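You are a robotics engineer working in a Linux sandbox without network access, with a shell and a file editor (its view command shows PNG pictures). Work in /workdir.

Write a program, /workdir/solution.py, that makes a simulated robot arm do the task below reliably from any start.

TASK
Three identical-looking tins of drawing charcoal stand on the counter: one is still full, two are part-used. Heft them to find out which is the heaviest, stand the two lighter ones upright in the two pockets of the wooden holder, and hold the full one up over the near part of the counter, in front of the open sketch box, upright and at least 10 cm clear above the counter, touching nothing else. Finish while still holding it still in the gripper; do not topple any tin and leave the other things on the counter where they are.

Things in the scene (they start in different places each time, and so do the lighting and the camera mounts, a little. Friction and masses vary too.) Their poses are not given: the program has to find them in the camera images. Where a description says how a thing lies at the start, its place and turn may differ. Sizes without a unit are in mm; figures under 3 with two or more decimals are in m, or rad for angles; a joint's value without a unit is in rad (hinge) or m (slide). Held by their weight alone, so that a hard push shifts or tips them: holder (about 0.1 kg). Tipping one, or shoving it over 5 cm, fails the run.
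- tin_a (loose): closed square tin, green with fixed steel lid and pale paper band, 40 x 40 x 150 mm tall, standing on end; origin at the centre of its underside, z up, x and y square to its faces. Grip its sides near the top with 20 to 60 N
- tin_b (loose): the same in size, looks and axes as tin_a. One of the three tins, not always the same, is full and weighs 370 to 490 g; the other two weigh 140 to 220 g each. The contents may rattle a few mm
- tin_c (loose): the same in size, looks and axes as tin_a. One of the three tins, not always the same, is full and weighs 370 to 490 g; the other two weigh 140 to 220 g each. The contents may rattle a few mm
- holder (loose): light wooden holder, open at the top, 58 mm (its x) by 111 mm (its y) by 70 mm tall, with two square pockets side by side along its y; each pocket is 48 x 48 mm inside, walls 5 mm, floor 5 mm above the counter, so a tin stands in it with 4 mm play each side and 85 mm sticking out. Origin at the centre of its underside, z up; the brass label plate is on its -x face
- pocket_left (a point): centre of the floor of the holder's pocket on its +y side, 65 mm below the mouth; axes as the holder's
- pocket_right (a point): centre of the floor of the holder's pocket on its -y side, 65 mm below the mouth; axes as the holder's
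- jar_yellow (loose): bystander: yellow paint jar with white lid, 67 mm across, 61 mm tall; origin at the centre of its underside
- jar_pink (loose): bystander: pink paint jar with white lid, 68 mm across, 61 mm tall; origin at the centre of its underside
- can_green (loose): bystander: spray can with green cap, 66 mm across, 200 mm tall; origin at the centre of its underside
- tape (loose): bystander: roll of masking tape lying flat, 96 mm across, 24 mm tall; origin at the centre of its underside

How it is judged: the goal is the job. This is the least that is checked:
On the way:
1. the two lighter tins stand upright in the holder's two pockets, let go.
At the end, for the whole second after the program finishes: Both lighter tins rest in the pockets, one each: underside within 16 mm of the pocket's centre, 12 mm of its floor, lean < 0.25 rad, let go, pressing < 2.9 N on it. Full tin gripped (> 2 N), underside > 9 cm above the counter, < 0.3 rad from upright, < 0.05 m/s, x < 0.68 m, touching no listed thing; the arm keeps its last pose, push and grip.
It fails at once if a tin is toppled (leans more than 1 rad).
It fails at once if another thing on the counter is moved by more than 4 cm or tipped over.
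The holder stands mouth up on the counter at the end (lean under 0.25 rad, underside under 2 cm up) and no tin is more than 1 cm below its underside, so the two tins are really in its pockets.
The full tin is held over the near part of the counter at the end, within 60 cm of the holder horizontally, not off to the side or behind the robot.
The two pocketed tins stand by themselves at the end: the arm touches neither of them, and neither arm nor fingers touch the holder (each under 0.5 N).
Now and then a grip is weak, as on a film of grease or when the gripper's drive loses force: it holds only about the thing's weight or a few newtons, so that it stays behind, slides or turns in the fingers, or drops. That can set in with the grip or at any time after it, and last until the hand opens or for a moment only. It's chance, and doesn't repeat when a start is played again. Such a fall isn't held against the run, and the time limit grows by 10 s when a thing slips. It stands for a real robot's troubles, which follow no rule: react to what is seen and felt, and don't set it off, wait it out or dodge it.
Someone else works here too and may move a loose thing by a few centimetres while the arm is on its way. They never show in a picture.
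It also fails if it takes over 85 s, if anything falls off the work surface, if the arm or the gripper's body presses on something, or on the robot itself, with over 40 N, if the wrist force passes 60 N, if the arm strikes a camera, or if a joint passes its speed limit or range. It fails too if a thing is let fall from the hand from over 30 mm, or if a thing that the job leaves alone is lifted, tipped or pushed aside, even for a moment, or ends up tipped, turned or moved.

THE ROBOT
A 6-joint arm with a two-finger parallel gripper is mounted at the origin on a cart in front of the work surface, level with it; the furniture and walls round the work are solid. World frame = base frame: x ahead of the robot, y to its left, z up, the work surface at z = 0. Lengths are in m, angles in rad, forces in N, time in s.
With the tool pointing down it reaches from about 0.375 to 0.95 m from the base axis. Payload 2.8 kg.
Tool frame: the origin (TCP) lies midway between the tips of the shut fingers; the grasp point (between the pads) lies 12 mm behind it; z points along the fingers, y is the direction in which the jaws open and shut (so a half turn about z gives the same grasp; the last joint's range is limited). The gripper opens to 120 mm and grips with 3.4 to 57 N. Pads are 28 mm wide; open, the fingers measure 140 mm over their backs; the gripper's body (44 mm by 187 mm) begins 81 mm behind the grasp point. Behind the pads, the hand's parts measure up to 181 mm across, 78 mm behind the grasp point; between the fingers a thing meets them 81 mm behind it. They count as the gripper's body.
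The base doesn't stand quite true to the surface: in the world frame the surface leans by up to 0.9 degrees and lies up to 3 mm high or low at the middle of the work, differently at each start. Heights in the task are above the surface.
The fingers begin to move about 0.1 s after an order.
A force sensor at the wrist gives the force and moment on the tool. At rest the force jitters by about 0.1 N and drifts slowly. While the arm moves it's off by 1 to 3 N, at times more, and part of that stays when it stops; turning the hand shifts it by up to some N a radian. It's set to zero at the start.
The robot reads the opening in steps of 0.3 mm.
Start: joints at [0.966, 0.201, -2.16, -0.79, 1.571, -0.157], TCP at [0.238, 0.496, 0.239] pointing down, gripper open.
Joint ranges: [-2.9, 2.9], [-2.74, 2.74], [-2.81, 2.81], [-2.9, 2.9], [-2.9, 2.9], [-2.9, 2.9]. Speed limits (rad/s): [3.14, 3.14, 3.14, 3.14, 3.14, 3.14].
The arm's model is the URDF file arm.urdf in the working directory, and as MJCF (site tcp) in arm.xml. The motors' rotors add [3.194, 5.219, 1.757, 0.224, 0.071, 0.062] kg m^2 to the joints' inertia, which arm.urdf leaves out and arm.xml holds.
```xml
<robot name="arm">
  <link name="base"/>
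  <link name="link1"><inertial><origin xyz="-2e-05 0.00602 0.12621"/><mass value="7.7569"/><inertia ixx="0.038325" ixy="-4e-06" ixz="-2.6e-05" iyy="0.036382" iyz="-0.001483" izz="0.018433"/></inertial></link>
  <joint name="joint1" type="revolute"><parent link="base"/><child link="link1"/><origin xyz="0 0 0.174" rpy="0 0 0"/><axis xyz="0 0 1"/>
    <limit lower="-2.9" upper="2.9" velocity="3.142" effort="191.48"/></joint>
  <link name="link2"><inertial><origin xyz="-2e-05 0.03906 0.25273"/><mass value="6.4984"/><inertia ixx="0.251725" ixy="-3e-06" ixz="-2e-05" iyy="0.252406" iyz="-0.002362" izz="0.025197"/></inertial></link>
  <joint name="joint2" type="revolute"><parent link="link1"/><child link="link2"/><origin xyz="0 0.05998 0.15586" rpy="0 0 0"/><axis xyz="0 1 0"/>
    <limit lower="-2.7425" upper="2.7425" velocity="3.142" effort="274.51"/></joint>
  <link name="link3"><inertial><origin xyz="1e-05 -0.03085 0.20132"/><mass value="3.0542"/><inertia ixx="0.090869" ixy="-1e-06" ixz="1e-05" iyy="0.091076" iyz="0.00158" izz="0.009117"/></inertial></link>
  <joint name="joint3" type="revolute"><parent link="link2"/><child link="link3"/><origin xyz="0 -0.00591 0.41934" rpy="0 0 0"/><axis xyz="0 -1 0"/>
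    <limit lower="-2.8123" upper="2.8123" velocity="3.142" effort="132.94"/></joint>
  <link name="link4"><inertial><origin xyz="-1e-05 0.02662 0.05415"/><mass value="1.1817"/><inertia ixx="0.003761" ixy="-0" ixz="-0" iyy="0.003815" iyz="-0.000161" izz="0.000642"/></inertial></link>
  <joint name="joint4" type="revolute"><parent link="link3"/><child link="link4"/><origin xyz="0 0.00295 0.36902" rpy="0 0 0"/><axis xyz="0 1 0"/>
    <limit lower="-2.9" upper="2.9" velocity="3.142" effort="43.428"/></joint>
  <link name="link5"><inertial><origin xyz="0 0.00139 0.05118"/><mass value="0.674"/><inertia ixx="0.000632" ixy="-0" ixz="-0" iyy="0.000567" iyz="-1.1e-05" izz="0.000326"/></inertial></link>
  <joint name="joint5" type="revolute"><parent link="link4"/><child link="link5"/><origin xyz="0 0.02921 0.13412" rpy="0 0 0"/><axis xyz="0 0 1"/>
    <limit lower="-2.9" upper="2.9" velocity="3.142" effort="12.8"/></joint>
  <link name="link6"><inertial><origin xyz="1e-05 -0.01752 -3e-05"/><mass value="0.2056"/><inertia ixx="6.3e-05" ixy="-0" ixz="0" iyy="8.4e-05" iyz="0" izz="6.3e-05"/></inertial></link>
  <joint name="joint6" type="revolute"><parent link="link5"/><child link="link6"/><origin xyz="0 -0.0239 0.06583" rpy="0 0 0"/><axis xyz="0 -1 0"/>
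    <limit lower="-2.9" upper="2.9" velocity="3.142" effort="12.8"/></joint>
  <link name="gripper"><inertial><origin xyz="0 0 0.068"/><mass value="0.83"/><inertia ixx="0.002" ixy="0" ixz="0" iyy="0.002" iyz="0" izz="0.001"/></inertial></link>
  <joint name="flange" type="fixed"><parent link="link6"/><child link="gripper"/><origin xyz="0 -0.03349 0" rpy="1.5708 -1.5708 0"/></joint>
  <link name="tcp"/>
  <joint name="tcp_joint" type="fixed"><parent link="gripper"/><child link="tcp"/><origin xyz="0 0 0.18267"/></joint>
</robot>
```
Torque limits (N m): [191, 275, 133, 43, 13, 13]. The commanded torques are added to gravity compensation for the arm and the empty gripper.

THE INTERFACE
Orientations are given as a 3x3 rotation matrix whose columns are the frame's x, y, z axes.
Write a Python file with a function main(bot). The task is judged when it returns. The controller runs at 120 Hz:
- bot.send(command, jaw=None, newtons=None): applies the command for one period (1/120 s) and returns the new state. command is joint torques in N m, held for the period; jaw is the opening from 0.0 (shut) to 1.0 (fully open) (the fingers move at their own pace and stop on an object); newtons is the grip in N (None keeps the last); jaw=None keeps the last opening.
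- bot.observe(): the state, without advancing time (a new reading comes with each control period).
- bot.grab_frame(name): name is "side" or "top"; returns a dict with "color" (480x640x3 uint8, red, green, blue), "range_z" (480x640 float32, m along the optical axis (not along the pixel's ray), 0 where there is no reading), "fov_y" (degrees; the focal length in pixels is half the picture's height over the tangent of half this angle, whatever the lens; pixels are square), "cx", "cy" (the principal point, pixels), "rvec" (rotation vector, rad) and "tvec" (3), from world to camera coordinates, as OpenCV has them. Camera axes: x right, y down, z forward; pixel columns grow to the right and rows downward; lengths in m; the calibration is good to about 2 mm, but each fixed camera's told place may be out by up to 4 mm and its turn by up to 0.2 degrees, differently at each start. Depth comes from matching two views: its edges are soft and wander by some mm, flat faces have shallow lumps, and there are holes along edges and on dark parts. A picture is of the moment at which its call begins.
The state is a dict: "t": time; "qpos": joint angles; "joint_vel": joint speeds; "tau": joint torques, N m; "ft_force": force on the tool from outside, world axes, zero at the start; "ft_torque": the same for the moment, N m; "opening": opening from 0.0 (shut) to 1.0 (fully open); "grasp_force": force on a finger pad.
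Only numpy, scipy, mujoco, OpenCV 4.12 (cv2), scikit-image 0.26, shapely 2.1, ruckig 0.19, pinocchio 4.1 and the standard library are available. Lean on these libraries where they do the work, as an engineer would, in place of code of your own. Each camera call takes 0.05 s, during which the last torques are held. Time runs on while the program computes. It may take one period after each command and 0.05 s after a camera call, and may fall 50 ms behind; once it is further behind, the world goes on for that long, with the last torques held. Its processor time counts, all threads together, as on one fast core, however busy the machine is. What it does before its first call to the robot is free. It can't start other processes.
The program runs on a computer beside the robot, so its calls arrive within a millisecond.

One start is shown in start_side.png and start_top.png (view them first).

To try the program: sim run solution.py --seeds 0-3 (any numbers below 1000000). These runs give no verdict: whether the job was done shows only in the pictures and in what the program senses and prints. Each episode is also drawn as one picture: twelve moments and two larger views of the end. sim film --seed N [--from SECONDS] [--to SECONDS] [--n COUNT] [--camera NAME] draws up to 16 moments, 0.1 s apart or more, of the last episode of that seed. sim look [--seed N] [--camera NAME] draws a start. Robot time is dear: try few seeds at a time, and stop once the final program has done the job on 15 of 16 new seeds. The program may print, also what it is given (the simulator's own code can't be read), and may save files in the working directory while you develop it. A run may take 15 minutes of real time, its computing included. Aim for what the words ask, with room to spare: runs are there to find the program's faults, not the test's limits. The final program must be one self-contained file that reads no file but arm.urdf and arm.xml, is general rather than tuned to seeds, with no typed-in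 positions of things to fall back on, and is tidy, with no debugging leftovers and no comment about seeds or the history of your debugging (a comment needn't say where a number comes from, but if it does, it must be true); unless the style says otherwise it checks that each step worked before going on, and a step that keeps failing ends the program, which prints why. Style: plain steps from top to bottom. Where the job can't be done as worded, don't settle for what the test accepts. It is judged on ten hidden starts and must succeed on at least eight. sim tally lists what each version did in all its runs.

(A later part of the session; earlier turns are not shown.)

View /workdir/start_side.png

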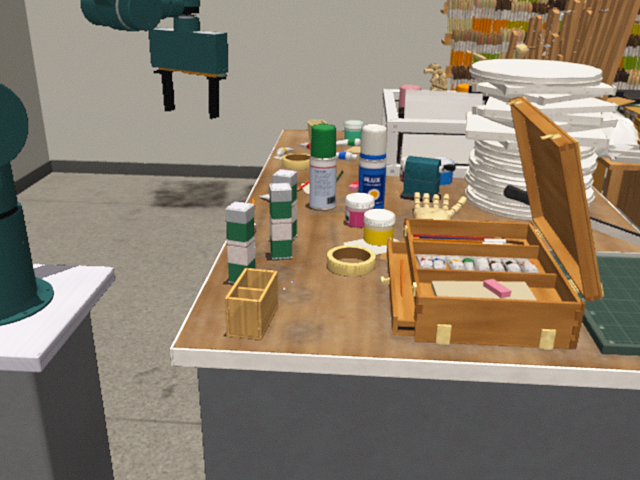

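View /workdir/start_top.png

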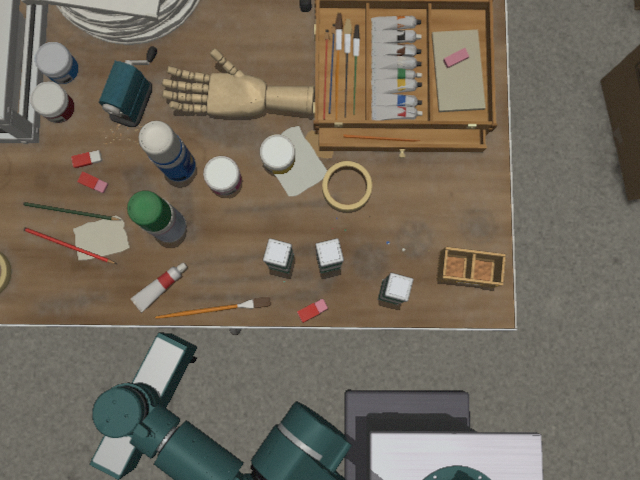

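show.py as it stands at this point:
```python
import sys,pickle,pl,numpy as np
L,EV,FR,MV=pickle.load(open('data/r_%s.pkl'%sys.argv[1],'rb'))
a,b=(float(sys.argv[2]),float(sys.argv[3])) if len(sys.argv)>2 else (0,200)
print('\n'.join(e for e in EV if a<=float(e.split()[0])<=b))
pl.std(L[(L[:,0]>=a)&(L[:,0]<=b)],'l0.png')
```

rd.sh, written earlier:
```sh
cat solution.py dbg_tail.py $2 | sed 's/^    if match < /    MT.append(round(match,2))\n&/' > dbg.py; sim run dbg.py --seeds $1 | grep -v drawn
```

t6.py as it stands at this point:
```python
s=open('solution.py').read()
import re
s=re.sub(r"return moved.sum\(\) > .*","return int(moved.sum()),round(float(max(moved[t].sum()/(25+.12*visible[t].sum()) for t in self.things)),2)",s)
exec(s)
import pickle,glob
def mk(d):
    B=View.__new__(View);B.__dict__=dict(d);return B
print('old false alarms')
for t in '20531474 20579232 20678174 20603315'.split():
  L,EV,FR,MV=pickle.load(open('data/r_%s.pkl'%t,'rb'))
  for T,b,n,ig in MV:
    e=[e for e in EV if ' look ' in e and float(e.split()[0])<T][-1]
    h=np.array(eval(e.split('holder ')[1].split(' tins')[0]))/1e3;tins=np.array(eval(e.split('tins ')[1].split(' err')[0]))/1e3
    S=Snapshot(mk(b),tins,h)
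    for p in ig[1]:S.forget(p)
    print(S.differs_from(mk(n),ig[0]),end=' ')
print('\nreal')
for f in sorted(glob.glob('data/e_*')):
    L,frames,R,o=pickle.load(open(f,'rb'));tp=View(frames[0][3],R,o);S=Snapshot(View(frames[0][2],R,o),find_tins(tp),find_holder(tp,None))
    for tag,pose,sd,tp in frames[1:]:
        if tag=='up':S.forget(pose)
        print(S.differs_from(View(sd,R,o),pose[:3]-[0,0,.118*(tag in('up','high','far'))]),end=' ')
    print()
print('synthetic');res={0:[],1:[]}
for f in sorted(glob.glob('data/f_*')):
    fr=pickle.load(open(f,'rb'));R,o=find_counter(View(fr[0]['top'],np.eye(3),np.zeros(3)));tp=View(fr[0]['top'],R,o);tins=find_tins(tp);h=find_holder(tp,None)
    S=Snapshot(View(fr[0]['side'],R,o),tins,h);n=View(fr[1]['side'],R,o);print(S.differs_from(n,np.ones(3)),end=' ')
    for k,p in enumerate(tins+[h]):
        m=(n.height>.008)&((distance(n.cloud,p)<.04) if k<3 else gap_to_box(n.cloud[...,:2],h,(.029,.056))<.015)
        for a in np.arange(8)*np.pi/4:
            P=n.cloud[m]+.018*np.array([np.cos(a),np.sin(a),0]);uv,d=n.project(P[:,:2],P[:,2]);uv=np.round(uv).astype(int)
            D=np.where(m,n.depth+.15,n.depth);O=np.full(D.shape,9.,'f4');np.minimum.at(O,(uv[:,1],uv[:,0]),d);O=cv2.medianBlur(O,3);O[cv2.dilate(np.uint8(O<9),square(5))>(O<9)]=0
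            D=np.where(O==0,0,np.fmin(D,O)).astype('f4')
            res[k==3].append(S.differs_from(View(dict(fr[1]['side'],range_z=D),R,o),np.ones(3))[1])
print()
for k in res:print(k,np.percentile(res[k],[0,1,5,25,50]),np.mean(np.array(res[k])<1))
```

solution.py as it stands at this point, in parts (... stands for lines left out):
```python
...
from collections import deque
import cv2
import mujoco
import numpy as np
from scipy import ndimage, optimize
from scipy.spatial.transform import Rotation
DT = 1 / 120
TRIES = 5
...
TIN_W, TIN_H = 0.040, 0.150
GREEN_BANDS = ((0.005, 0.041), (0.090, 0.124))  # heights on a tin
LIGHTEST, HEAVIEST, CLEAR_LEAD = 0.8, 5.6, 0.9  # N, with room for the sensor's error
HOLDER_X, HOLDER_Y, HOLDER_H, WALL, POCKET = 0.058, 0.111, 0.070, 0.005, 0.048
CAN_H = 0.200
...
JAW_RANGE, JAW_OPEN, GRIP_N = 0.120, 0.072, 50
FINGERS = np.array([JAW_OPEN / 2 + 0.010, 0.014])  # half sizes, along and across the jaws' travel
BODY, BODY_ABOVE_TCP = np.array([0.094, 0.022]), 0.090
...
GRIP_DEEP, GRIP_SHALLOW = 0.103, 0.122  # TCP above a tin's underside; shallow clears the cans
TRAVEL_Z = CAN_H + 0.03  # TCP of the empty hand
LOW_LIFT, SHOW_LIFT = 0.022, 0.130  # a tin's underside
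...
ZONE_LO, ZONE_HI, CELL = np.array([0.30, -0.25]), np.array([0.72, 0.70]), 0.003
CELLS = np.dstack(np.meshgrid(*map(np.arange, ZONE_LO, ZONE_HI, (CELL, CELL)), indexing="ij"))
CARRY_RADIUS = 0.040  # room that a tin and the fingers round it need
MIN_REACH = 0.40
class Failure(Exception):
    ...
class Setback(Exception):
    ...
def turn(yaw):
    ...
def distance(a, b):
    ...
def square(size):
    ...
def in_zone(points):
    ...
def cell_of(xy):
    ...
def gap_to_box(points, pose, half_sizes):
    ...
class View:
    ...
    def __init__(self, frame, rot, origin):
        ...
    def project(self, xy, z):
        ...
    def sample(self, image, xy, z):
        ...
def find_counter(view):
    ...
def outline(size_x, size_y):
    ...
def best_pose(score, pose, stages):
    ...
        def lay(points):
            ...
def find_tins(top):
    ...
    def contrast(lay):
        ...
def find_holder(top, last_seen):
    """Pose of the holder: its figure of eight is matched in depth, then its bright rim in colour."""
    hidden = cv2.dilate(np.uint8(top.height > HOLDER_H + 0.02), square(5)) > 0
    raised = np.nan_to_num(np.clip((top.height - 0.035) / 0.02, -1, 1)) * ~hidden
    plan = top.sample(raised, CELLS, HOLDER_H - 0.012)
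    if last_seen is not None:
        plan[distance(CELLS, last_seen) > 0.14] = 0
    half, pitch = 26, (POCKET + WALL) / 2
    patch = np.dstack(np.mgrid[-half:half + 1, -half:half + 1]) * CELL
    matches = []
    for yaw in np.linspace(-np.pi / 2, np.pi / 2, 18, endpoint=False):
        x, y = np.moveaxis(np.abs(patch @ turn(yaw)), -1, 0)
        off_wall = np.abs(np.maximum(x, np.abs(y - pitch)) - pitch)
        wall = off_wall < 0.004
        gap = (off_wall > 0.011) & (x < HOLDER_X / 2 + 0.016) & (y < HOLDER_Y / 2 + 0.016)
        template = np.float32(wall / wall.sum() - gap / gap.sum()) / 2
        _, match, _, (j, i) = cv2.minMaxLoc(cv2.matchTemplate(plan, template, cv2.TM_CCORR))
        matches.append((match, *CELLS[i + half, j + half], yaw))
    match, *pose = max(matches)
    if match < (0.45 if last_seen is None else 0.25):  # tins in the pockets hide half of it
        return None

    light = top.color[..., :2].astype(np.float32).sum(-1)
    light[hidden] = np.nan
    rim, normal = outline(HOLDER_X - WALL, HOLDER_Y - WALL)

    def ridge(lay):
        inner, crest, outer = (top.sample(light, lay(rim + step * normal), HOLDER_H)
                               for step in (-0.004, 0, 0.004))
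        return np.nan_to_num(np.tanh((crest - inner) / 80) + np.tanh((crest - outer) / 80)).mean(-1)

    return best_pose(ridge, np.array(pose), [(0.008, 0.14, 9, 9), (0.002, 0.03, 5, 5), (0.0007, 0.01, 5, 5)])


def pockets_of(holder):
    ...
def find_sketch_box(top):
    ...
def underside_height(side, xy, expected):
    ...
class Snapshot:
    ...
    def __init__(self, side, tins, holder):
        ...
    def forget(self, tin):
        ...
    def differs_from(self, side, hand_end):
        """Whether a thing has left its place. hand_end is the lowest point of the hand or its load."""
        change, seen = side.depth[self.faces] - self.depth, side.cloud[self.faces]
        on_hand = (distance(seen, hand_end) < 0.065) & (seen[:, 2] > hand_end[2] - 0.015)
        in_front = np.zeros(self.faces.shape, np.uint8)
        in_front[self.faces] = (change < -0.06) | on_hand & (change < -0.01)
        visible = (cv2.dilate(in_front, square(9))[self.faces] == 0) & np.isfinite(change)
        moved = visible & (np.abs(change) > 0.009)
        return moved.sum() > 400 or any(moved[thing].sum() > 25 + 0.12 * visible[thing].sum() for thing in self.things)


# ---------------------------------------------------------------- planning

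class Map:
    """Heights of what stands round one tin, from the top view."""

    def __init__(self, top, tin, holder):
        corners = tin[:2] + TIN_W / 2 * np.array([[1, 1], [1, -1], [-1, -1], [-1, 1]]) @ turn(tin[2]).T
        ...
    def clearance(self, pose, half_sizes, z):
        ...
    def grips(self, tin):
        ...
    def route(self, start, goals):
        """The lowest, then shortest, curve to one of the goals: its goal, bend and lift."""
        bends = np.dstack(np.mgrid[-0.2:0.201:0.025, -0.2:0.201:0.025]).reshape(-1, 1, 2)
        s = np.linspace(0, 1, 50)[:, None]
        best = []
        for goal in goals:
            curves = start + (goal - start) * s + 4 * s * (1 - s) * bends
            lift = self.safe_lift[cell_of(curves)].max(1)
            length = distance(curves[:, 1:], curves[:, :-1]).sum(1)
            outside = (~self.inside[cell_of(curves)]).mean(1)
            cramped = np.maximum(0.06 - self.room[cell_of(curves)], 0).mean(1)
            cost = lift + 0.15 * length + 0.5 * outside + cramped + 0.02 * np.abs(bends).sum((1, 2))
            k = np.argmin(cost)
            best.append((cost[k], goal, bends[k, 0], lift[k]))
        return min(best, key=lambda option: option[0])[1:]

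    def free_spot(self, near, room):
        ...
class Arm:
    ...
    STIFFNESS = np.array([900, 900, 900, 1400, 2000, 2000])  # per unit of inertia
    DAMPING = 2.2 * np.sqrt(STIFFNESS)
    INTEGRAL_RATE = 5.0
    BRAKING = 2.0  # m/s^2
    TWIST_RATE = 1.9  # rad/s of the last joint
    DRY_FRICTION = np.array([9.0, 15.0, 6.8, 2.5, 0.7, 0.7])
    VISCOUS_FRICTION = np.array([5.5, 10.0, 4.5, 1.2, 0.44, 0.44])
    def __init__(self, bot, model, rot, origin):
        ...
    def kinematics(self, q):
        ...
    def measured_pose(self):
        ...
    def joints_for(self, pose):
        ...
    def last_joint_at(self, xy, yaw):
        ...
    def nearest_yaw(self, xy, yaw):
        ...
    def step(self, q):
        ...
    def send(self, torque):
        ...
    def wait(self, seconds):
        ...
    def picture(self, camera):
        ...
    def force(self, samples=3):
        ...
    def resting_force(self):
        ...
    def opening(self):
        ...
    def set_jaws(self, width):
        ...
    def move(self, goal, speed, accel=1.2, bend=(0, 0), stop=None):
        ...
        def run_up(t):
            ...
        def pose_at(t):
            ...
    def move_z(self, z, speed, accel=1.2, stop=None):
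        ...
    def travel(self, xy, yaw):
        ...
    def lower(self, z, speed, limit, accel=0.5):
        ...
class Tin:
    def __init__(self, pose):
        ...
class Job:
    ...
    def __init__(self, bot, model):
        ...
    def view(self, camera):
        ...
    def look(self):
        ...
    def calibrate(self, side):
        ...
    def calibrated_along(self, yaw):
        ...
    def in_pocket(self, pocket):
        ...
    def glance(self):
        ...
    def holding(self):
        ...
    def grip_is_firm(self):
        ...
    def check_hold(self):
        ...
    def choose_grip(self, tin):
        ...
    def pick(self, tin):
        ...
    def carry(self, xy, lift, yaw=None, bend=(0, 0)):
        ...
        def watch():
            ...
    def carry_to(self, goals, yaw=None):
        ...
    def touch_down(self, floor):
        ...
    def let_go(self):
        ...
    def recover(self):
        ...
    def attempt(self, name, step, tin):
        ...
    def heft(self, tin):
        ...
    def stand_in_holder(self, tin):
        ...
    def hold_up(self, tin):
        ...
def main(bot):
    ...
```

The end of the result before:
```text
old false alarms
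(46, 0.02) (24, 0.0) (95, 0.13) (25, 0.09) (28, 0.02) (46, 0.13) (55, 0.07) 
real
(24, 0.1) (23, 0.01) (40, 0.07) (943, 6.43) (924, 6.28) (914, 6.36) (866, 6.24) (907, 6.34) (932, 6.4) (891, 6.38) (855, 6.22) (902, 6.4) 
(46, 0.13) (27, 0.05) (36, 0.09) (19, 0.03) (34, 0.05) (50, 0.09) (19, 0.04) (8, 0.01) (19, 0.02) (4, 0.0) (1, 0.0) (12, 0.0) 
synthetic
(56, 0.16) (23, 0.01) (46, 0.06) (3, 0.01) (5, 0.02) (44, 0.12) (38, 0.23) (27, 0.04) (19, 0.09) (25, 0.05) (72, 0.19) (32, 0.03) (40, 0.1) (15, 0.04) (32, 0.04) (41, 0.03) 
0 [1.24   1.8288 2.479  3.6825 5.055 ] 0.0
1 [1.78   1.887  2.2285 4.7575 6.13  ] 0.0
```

```bash
cd /workdir; sh rd.sh 6-13
```

```text
seed 6: ran (56.13 s, 0.24 s of it while the program computed)
  peaks (forces smoothed over 0.04 s; joint_speed as a share of its limit): {'wrist_N': 6.24, 'joint_speed': 0.62}
  printed:
    weights: 166 g, 211 g, 463 g
    the grip is weak, gripping again (at 50.1 s)
    done: the lighter tins are in the holder and the full one is held up
    log 21130687
    sag range -2.0 0.0 hidden 0 of 66 | end [500.9, 116.2, 232.6]
    err [0.4, -0.8] side 1.0 samples [-0.1, -0.0, 0.1] POCKET [2.0, -1.0, 3.7] POCKET [2.1, -0.8, 3.7]
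    holder ['[557.7, -10.3, -99.5]', '[557.3, -9.6, -99.5]', '[557.0, -9.6, -100.0]', '[557.0, -9.3, -94.5]']
    lifts ['22.0]', '22.0]', '22.0]'] touch ['0.1', '0.2', '0.2', '-0.3', '-0.3', '-0.0'] w ['1.63', '4.55', '2.07', '1.67', '2.23', '4.61'] gz ['0.103', '0.103', '0.103', '0.103', '0.103', '0.103']
    weak [[50.1, 0.2, 14.7]] match [0.86, 0.84, 0.63, 0.43] alarm score top [[76.0, 99.0, 110.0], [0.35, 0.42, 0.43]]
seed 7: ran (69.93 s, 0.28 s of it while the program computed)
  peaks (forces smoothed over 0.04 s; joint_speed as a share of its limit): {'wrist_N': 6.12, 'joint_speed': 0.63}
  printed:
    the grip is weak, gripping again (at 16.8 s)
    weights: 207 g, 217 g, 440 g
    standing a tin in the holder: the grip has weakened (at 30.4 s)
    done: the lighter tins are in the holder and the full one is held up
    log 21247959
    sag range 0.0 2.0 hidden 1 of 90 | end [503.3, 92.3, 232.1]
    err [0.9, 0.2] side 0.0 samples [0.1, 0.4, -0.4] POCKET [2.4, -1.8, 13.8] POCKET [1.6, -0.6, 15.2]
    holder ['[575.0, -41.0, -219.5]', '[574.1, -41.2, -219.5]', '[574.0, -41.3, -219.5]', '[574.0, -41.3, -219.5]', '[574.0, -40.3, -219.5]']
    lifts ['22.0]', '22.0]', '43.7]', '22.0]'] touch ['0.0', '0.1', '-0.3', '-0.0', '3.3', '5.7', '-0.3'] w ['4.32', '2.04', '2.12', '2.06', '2.03', '2.09', '4.50'] gz ['0.103', '0.103', '0.103', '0.103', '0.103', '0.103', '0.103']
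    weak [[16.8, 0.6, 6.6], [30.3, 0.1, 14.8], [42.1, 0.1, 15.6]] match [0.78, 0.8, 0.81, 0.66, 0.42] alarm score top [[93.0, 98.0, 101.0], [0.68, 0.73, 0.95]]
seed 8: ran (63.37 s, 0.28 s of it while the program computed)
  peaks (forces smoothed over 0.04 s; joint_speed as a share of its limit): {'wrist_N': 5.75, 'joint_speed': 0.6}; upsets: ['holder was moved 16 mm at 24.6 s']
  printed:
    weights: 161 g, 216 g, 418 g
    standing a tin in the holder: something on the counter has been moved (at 24.7 s)
    the grip is weak, gripping again (at 31.4 s)
    the grip is weak, gripping again (at 57.0 s)
    done: the lighter tins are in the holder and the full one is held up
    log 21224836
    sag range -2.0 1.0 hidden 0 of 63 | end [497.8, 139.4, 232.5]
    err [-0.7, -0.5] side -3.0 samples [-0.1, 0.0, 0.0] POCKET [1.2, -2.2, 18.6] POCKET [-0.6, -1.9, 2.6]
    holder ['[504.7, -6.6, 229.5]', '[505.3, -6.1, 229.5]', '[514.4, 6.7, 234.5]', '[514.0, 6.7, 229.1]', '[513.7, 8.0, 219.1]']
    lifts ['22.0]', '22.0]', '22.0]', '22.0]'] touch ['0.2', '0.2', '4.5', '0.3', '-0.0', '-0.3', '0.6', '0.3'] w ['2.11', '4.10', '1.57', '2.31', '2.05', '1.50', '4.34'] gz ['0.103', '0.103', '0.122', '0.103', '0.103', '0.122', '0.103']
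    weak [[16.7, 0.1, 14.0], [31.4, 0.2, 6.1], [57.0, 0.5, 33.2]] match [0.78, 0.74, 0.74, 0.62, 0.42] alarm score top [[67.0, 83.0, 1147.0], [0.45, 0.45, 6.44]]
seed 9: ran (62.02 s, 0.3 s of it while the program computed)
  peaks (forces smoothed over 0.04 s; joint_speed as a share of its limit): {'wrist_N': 6.43, 'joint_speed': 0.62}; upsets: ['holder was moved 22 mm at 25.1 s']
  printed:
    weights: 162 g, 194 g, 471 g
    standing a tin in the holder: something on the counter has been moved (at 25.2 s)
    done: the lighter tins are in the holder and the full one is held up
    log 21239598
    sag range -1.0 3.0 hidden 20 of 66 | end [524.8, 148.8, 232.4]
    err [2.3, 0.5] side 2.0 samples [-0.0, -0.0, 0.1] POCKET [2.3, -1.2, 30.2] POCKET [1.9, -3.5, 22.2]
    holder ['[511.7, 24.4, 219.5]', '[509.4, 23.9, 219.5]', '[490.4, 13.4, 224.5]', '[490.4, 12.7, 214.1]', '[490.0, 14.0, 199.5]']
    lifts ['22.0]', '22.0]', '22.0]', '22.0]'] touch ['0.1', '0.1', '0.3', '0.2', '0.1', '0.6'] w ['1.90', '1.59', '4.62', '2.12', '2.05', '1.48', '4.59'] gz ['0.103', '0.103', '0.103', '0.103', '0.103', '0.103', '0.103']
    weak [] match [0.78, 0.79, 0.77, 0.56, 0.43] alarm score top [[128.0, 138.0, 448.0], [0.69, 0.91, 2.67]]
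seed 10: ran (57.53 s, 0.23 s of it while the program computed)
  peaks (forces smoothed over 0.04 s; joint_speed as a share of its limit): {'wrist_N': 6.06, 'joint_speed': 0.62}
  printed:
    weights: 195 g, 221 g, 394 g
    done: the lighter tins are in the holder and the full one is held up
    log 21380276
    sag range 0.0 3.0 hidden 0 of 78 | end [515.7, 98.1, 232.4]
    err [-0.4, 0.4] side 2.0 samples [-0.0, -0.4, 0.4] POCKET [-0.0, -1.4, 19.1] POCKET [1.4, -1.4, 4.5]
    holder ['[599.7, -35.3, -284.1]', '[600.1, -35.7, -284.1]', '[600.0, -35.6, -284.1]', '[600.0, -34.0, -289.1]']
    lifts ['22.0]', '22.0]', '22.0]'] touch ['0.2', '0.2', '0.3', '1.1', '1.9'] w ['1.91', '3.86', '2.17', '1.68', '1.92', '4.05'] gz ['0.103', '0.103', '0.103', '0.103', '0.103', '0.103']
    weak [] match [0.83, 0.78, 0.6, 0.4] alarm score top [[132.0, 149.0, 162.0], [0.56, 0.7, 0.94]]
seed 11: ran (54.43 s, 0.28 s of it while the program computed)
  peaks (forces smoothed over 0.04 s; joint_speed as a share of its limit): {'wrist_N': 6.34, 'joint_speed': 0.75}
  printed:
    weights: 189 g, 214 g, 456 g
    done: the lighter tins are in the holder and the full one is held up
    log 21497194
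    sag range -1.0 2.0 hidden 0 of 63 | end [506.5, 169.9, 232.2]
    err [-2.6, 0.0] side 6.0 samples [0.0, 0.0, -0.1] POCKET [1.1, -2.6, -18.9] POCKET [1.2, -1.8, -42.9]
    holder ['[494.0, 33.0, -384.1]', '[496.6, 33.0, -384.1]', '[495.7, 33.4, -389.1]', '[496.0, 34.4, -359.1]']
    lifts ['40.3]', '22.0]', '22.0]'] touch ['0.3', '0.1', '0.2', '0.0', '0.1'] w ['4.47', '2.10', '1.85', '2.12', '1.81', '4.44'] gz ['0.103', '0.103', '0.103', '0.103', '0.103', '0.103']
    weak [] match [0.85, 0.87, 0.67, 0.47] alarm score top [[85.0, 103.0, 115.0], [0.18, 0.23, 0.24]]
seed 12: ran (56.01 s, 0.22 s of it while the program computed)
  peaks (forces smoothed over 0.04 s; joint_speed as a share of its limit): {'wrist_N': 6.42, 'joint_speed': 0.63}
  printed:
    weights: 220 g, 222 g, 461 g
    done: the lighter tins are in the holder and the full one is held up
    log 21466344
    sag range -1.0 1.0 hidden 0 of 69 | end [449.2, 103.8, 232.0]
    err [-0.1, 1.3] side 3.0 samples [-0.1, 0.0, 0.0] POCKET [1.9, -1.8, 9.5] POCKET [1.1, -2.0, 1.5]
    holder ['[504.0, -19.0, -254.5]', '[504.1, -20.3, -254.5]', '[503.7, -20.3, -269.5]', '[503.7, -20.0, -264.5]']
    lifts ['22.0]', '22.0]', '22.0]'] touch ['0.1', '0.1', '0.3', '0.3', '0.5'] w ['2.17', '2.16', '4.52', '2.08', '1.97', '4.46'] gz ['0.103', '0.103', '0.103', '0.103', '0.103', '0.103']
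    weak [] match [0.79, 0.81, 0.62, 0.46] alarm score top [[143.0, 150.0, 158.0], [0.42, 0.44, 0.94]]
seed 13: ran (66.89 s, 0.42 s of it while the program computed)
  peaks (forces smoothed over 0.04 s; joint_speed as a share of its limit): {'wrist_N': 6.36, 'joint_speed': 0.65}; upsets: ['holder was moved 32 mm at 2.1 s']
  printed:
    hefting: something on the counter has been moved (at 2.6 s)
    weights: 208 g, 210 g, 420 g
    standing a tin in the holder: something on the counter has been moved (at 28.8 s)
    done: the lighter tins are in the holder and the full one is held up
    log 21538236
    sag range 0.0 1.0 hidden 0 of 72 | end [522.1, 100.8, 232.8]
    err [0.4, -0.2] side 4.0 samples [0.2, -0.2, 0.1] POCKET [1.9, -2.3, 11.2] POCKET [1.8, -3.0, -12.8]
    holder ['[572.7, -29.3, -194.5]', '[555.4, -56.3, -189.5]', '[555.0, -56.2, -189.5]', '[555.0, -56.0, -189.5]', '[554.3, -56.0, -209.5]', '[554.7, -54.6, -199.5]']
    lifts ['22.0]', '22.0]', '22.0]', '22.0]'] touch ['0.1', '0.1', '0.1', '-0.3', '0.1', '-0.3'] w ['2.04', '2.06', '4.12', '2.05', '2.19', '1.68', '4.39'] gz ['0.103', '0.103', '0.103', '0.103', '0.103', '0.103', '0.103']
    weak [] match [0.85, 0.83, 0.79, 0.81, 0.62, 0.43] alarm score top [[85.0, 92.0, 1323.0], [0.66, 1.07, 6.73]]
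8 run
```

```bash
cd /workdir; cat > t7.py <<'E'
exec(open('solution.py').read())
import pickle,glob,sys
L,EV,FR,MV=pickle.load(open('data/r_21538236.pkl','rb'))
T,S,n,he=MV[1];print(T,he)
ch=n['depth'][S['faces']]-S['depth'];im=n['color'][...,::-1].copy();c=im[S['faces']];c[np.isfinite(ch)]//=2;c[abs(ch)>.009]=(0,0,255);c[ch<-.06]=(255,0,0);im[S['faces']]=c
for t in S['things']:m=t&(abs(ch)>.009)&(ch>-.06);print(t.sum(),m.sum(),ch[m].round(3)[:30])
D=cv2.applyColorMap(np.nan_to_num(np.clip((n['depth']-.9)/.8*255,0,255)).astype('u1'),cv2.COLORMAP_TURBO)
cv2.imwrite('m.png',cv2.resize(np.hstack([im[90:370,170:420],D[90:370,170:420]]),None,fx=3,fy=3,interpolation=0))
for f in sorted(glob.glob('data/f_*'))[:6]:
    fr=pickle.load(open(f,'rb'));R,o=find_counter(View(fr[0]['top'],np.eye(3),np.zeros(3)));v=View(fr[0]['top'],R,o)
    y=np.arange(-.14,-.04,.001);o=[]
    for x in (.4,.65):
        c=v.sample(v.color,np.dstack([y*0+x,y]),0.).sum(-1)[0];o.append(y[c.argmax()])
    print(np.round(o,3))
E
python3 t7.py; python3 show.py 21247959 26 45 | grep -v glance; ls -t pics | head -9
```

View /workdir/m.png

View /workdir/l0.png

```text
28.675 [0.57369696 0.04869618 0.02231983]
774 49 [-0.042 -0.036 -0.027 -0.009 -0.011 -0.01  -0.013 -0.013 -0.014 -0.014
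 -0.015 -0.015 -0.034 -0.011 -0.01  -0.01  -0.029 -0.01  -0.03  -0.01
 -0.03  -0.011 -0.03  -0.011 -0.031 -0.009 -0.033 -0.01  -0.039 -0.013]
821 2 [-0.018 -0.013]
1452 0 []
1547 12 [0.011 0.011 0.012 0.014 0.011 0.01  0.009 0.01  0.01  0.01  0.01  0.009]
[-0.115 -0.115]
[-0.112 -0.112]
[-0.117 -0.118]
[-0.12  -0.121]
[-0.119 -0.118]
[-0.115 -0.117]
26.87 pick w 2.06 pose [631.0, 279.7, 125.0, -407.5] gz 0.103
26.87 route [[490.3, -49.6], [-50.0, 0.0], 22.0]
32.15 touch_down 3.3
34.67 look holder [574.0, -41.3, -219.5] tins [[492.4, -49.5, -204.4], [505.4, 410.1, -116.1], [472.1, 234.6, 147.0]] err [0.9, 0.2] side 0.0 samples [0.1, 0.4, -0.4]
39.16 pick w 2.03 pose [492.4, -49.5, 125.0, -204.4] gz 0.103
39.16 route [[490.1, -49.8], [-25.0, 0.0], 22.0]
44.43 touch_down 5.7
film_43_13.png
film_43_12.png
film_43_11.png
film_43_10.png
film_43_9.png
film_43_8.png
film_43_7.png
film_43_6.png
film_35_6.png
```

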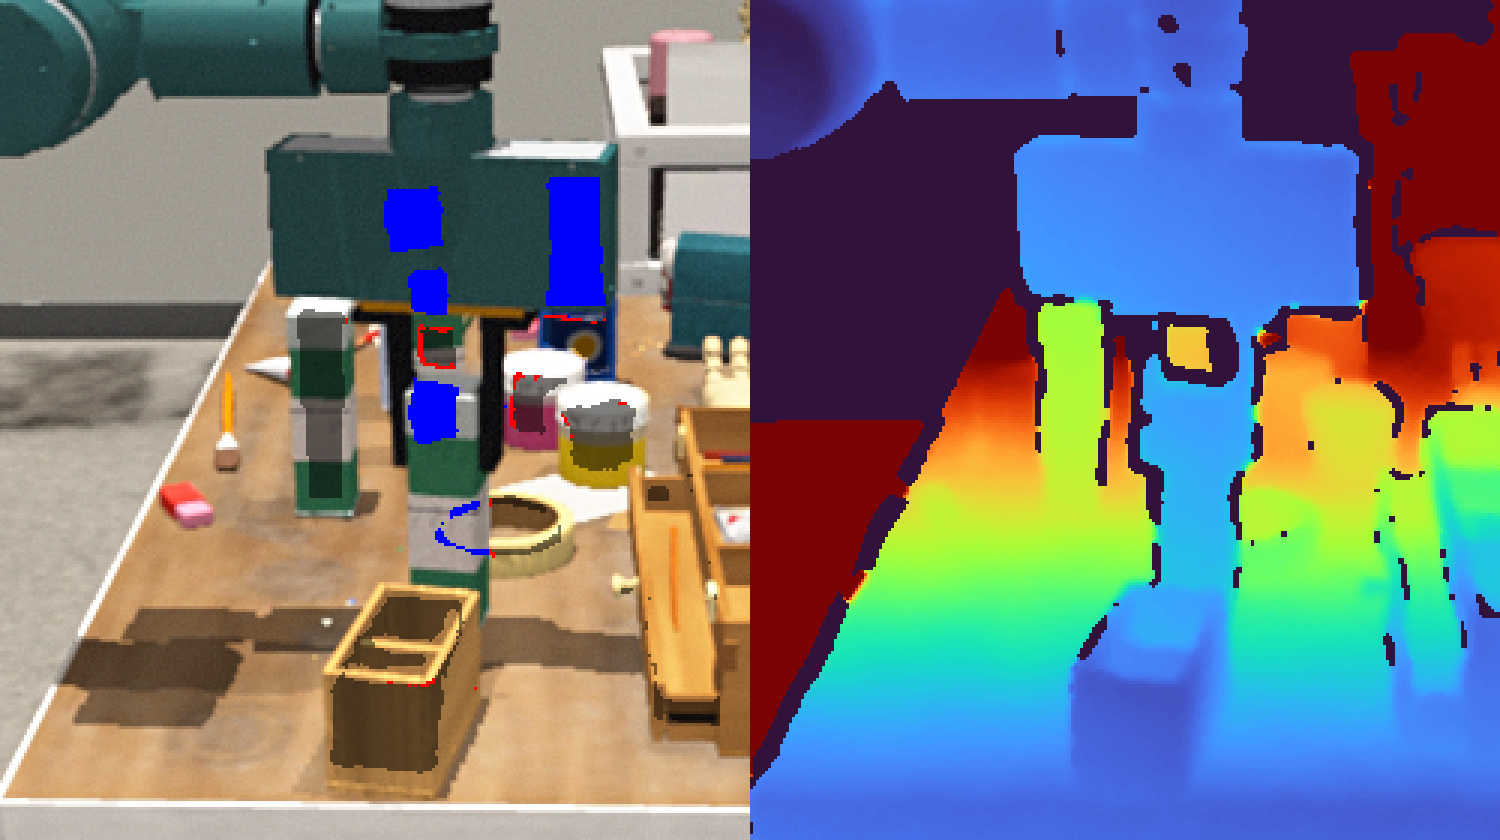

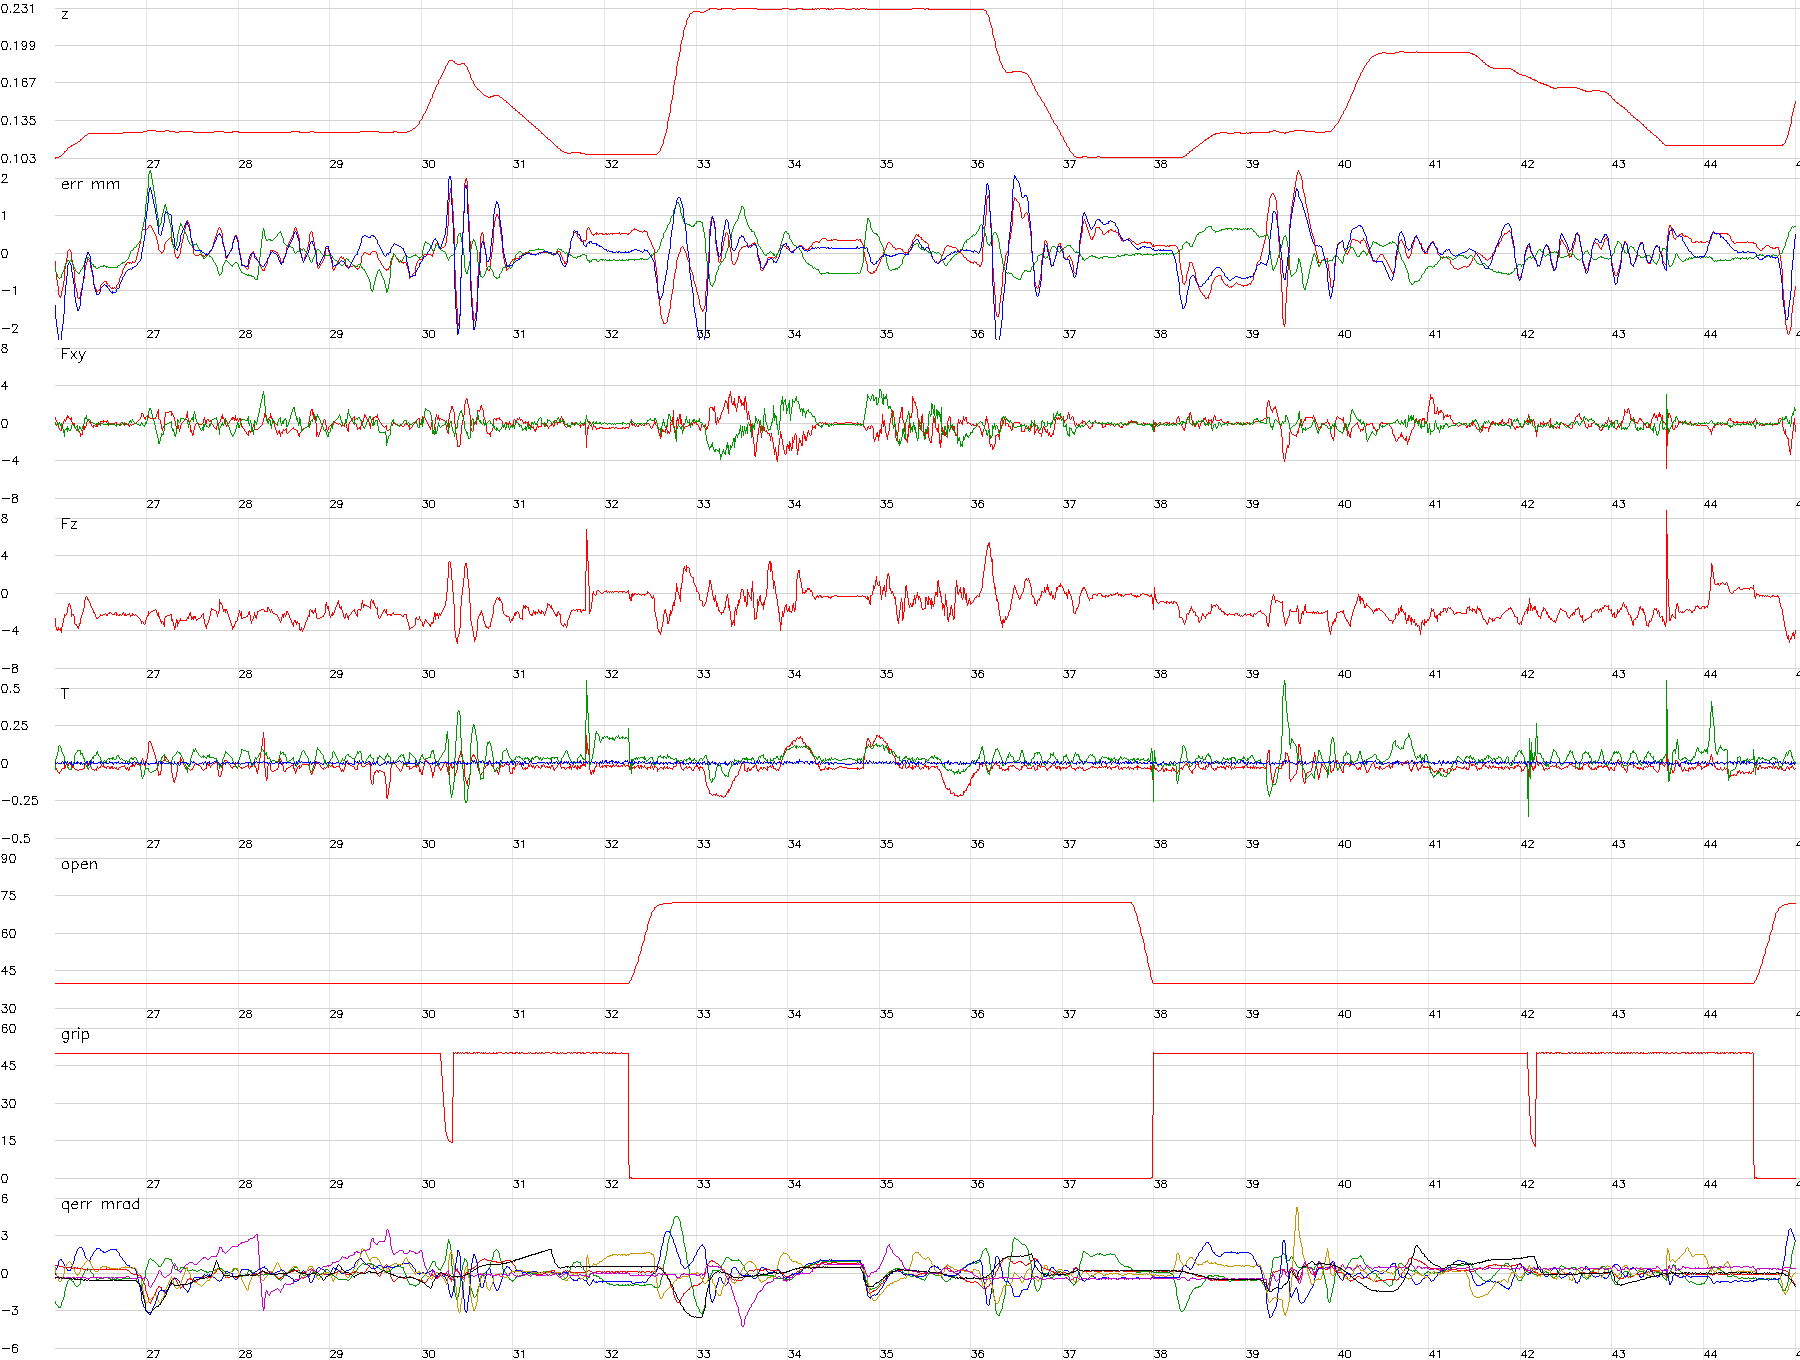

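```bash
cd /workdir; python3 - <<'E'
s=open('/workdir/solution.py').read()
def rep(a,b,n=1):
    global s
    assert s.count(a)==n,(a,s.count(a));s=s.replace(a,b)
a=s.index('        in_front = np.zeros');b=s.index('# ---------------------------------------------------------------- planning')
s=s[:a]+'''        covered = (change < -0.06) | on_hand & (change < -0.01)
        visible = np.isfinite(change) & ~self.morph(covered, cv2.MORPH_DILATE, 9)
        moved = self.morph(visible & (np.abs(change) > 0.009), cv2.MORPH_OPEN, 3)
        score = max(moved[thing].sum() / (20 + 0.1 * visible[thing].sum()) for thing in self.things)
        return moved.sum() > 300 or score > 1

    def morph(self, marks, operation, size):
        """Apply a morphological operation to marks on the faces."""
        image = np.zeros(self.faces.shape, np.uint8)
        image[self.faces] = marks
        return cv2.morphologyEx(image, operation, square(size))[self.faces] > 0


'''+s[b:]
rep("cost = lift + 0.15 * length + 0.5 * outside + cramped + 0.02 * np.abs(bends).sum((1, 2))","cost = lift + length * (0.15 + 1.5 * outside + 3 * cramped) + 0.02 * np.abs(bends).sum((1, 2))")
open('/workdir/solution.py','w').write(s)
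open('rd.sh','w').write('''cat solution.py dbg_tail.py $2 | sed 's/^    if match < /    MT.append(round(match,2))\\n&/; s/^        return moved.sum() > /        SC.append((moved.sum(),score))\\n&/' > dbg.py; sim run dbg.py --seeds $1 | grep -v drawn\n''')
t=open('t6.py').read().replace("round(float(max(moved[t].sum()/(25+.12*visible[t].sum()) for t in self.things)),2)","round(float(score),2)")
t+='''
for t in ('21538236','21239598','21224836'):
  for T,S,n,he in pickle.load(open('data/r_%s.pkl'%t,'rb'))[3]:
    X=Snapshot.__new__(Snapshot);X.__dict__=S;print(T,X.differs_from(mk(n),he))
m=in_zone(tp.cloud)&(tp.height>.17);l,k=ndimage.label(m)
print([(tp.cloud[l==i].mean(0).round(3),np.percentile(tp.height[l==i],90)) for i in range(1,k+1) if (l==i).sum()>100])
'''
open('t6.py','w').write(t)
E
python3 t6.py
cat > inj1.py <<'E'
# first insertion aimed 8 mm off; lasting loss of force half way through the last carry
_s=Job.stand_in_holder;N=[0]
def s_(self,tin):
    N[0]+=1
    if N[0]==1:self.holder=self.holder+[.008,0,0]
    return _s(self,tin)
Job.stand_in_holder=s_
_c=Job.check_hold;D=[0]
def c_(self):
    global GRIP_N
    if self.held.weight>3 and self.arm.pose[2]>.2 and not D[0]:D[0]=1
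    return _c(self)
Job.check_hold=c_
_m2=main
def main(bot):
    class B:
        observe=bot.observe;grab_frame=bot.grab_frame
        def send(s,t,j,n):
            if D[0]==1 and j>.4:D[0]=2
            return bot.send(t,j,3.4 if D[0]==1 else n)
    B.observe=staticmethod(bot.observe);B.grab_frame=staticmethod(bot.grab_frame)
    _m2(B())
E
cat > inj2.py <<'E'
# jaws go slack in the middle of the first low carry
_c=Job.check_hold;D=[0]
def c_(self):
    if distance(self.held.pose,self.arm.pose)>.06 and not D[0]:D[0]=1;D.append(self.arm.state['t'])
    return _c(self)
Job.check_hold=c_
_m2=main
def main(bot):
    class B:
        def send(s,t,j,n):
            if D[0]==1 and j>.4:D[0]=2
            return bot.send(t,.0405/.12 if D[0]==1 else j,n)
    B.observe=staticmethod(bot.observe);B.grab_frame=staticmethod(bot.grab_frame)
    _m2(B())
E
sh rd.sh 11 inj1.py; sh rd.sh 12 inj2.py
```

```text
old false alarms
(9, 0.0) (0, 0.0) (9, 0.0) (0, 0.0) (0, 0.0) (0, 0.0) (0, 0.0) 
real
(0, 0.0) (0, 0.0) (0, 0.0) (825, 7.17) (793, 6.67) (802, 7.02) (763, 6.72) (820, 7.16) (800, 7.09) (826, 7.23) (737, 6.59) (793, 6.9) 
(0, 0.0) (0, 0.0) (0, 0.0) (0, 0.0) (0, 0.0) (0, 0.0) (0, 0.0) (0, 0.0) (0, 0.0) (0, 0.0) (0, 0.0) (0, 0.0) 
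synthetic
(0, 0.0) (0, 0.0) (0, 0.0) (0, 0.0) (0, 0.0) (0, 0.0) (0, 0.0) (0, 0.0) (0, 0.0) (0, 0.0) (0, 0.0) (0, 0.0) (0, 0.0) (0, 0.0) (0, 0.0) (0, 0.0) 
0 [0.     1.0645 1.9245 3.375  5.43  ] 0.010416666666666666
1 [1.56   1.6848 2.231  4.655  6.52  ] 0.0
2.5667 (1234, 7.67)
28.675 (0, 0.0)
25.1083 (371, 2.84)
24.5667 (1021, 7.1)
[(array([0.648, 0.535, 0.197], dtype=float32), np.float32(0.20370094)), (array([0.538, 0.43 , 0.193], dtype=float32), np.float32(0.1981269)), (array([0.312, 0.462, 0.402], dtype=float32), np.float32(0.41493055))]
seed 11: ran (77.88 s, 0.35 s of it while the program computed)
  peaks (forces smoothed over 0.04 s; joint_speed as a share of its limit): {'wrist_N': 6.99, 'joint_speed': 0.86}
  printed:
    the grip is weak, gripping again (at 15.8 s)
    weights: 203 g, 214 g, 448 g
    standing a tin in the holder: the tin came down on the holder's rim (at 29.8 s)
    holding up the full tin: the grip has weakened (at 66.4 s)
    done: the lighter tins are in the holder and the full one is held up
    log 22006070
    sag range -1.0 3.0 hidden 6 of 78 | end [500.5, 170.1, 232.2]
    err [-3.0, -0.3] side 6.0 samples [0.2, -0.2, -0.0] POCKET [0.8, -1.7, -32.9] POCKET [1.1, -2.4, -16.9]
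    holder ['[494.0, 33.0, -384.1]', '[497.0, 33.3, -384.1]', '[497.0, 33.4, -384.1]', '[496.7, 33.3, -379.1]', '[496.3, 33.7, -374.1]', '[497.0, 34.3, -369.1]']
    lifts ['41.3]', '90.0]', '22.0]', '22.0]', '22.0]', '22.0]'] touch ['0.3', '0.1', '-0.1', '-0.6', '-0.1', '0.1', '0.1', '2.3'] w ['4.39', '2.10', '2.00', '1.86', '1.79', '2.19', '4.41', '4.41'] gz ['0.103', '0.103', '0.103', '0.103', '0.103', '0.103', '0.103', '0.103']
    weak [[15.7, 0.2, 7.0], [66.4, 2.2, 3.4]] match [0.85, 0.86, 0.86, 0.67, 0.49, 0.49] alarm score top [[9.0, 18.0, 25.0], [0.03, 0.08, 0.1]]
1 run
seed 12: ran (64.18 s, 0.32 s of it while the program computed)
  peaks (forces smoothed over 0.04 s; joint_speed as a share of its limit): {'wrist_N': 6.22, 'joint_speed': 0.73}
  printed:
    weights: 217 g, 220 g, 462 g
    standing a tin in the holder: the grip has weakened (at 26.1 s)
    done: the lighter tins are in the holder and the full one is held up
    log 22300318
    sag range -1.0 1.0 hidden 0 of 72 | end [449.4, 106.6, 232.2]
    err [-0.1, 1.4] side 3.0 samples [-0.0, -0.0, 0.0] POCKET [2.7, -1.7, 31.8] POCKET [1.4, -2.1, 6.5]
    holder ['[504.0, -19.0, -254.5]', '[504.1, -20.4, -254.1]', '[504.0, -20.3, -254.5]', '[503.7, -20.3, -259.5]', '[503.0, -19.3, -269.5]']
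    lifts ['22.0]', '22.0]', '22.0]', '22.0]'] touch ['0.1', '0.1', '0.3', '-4.7', '0.2', '0.4'] w ['2.16', '2.13', '4.53', '2.08', '2.18', '2.25', '4.51'] gz ['0.103', '0.103', '0.103', '0.103', '0.103', '0.103', '0.103']
    weak [[26.2, 0.0, 0.1], [26.2, 0.3, 0.2], [26.6, 0.1, 0.1], [26.9, 0.2, 0.2], [27.1, 0.1, 0.2]] match [0.79, 0.82, 0.77, 0.63, 0.43] alarm score top [[36.0, 45.0, 60.0], [0.39, 0.49, 0.55]]
1 run
```

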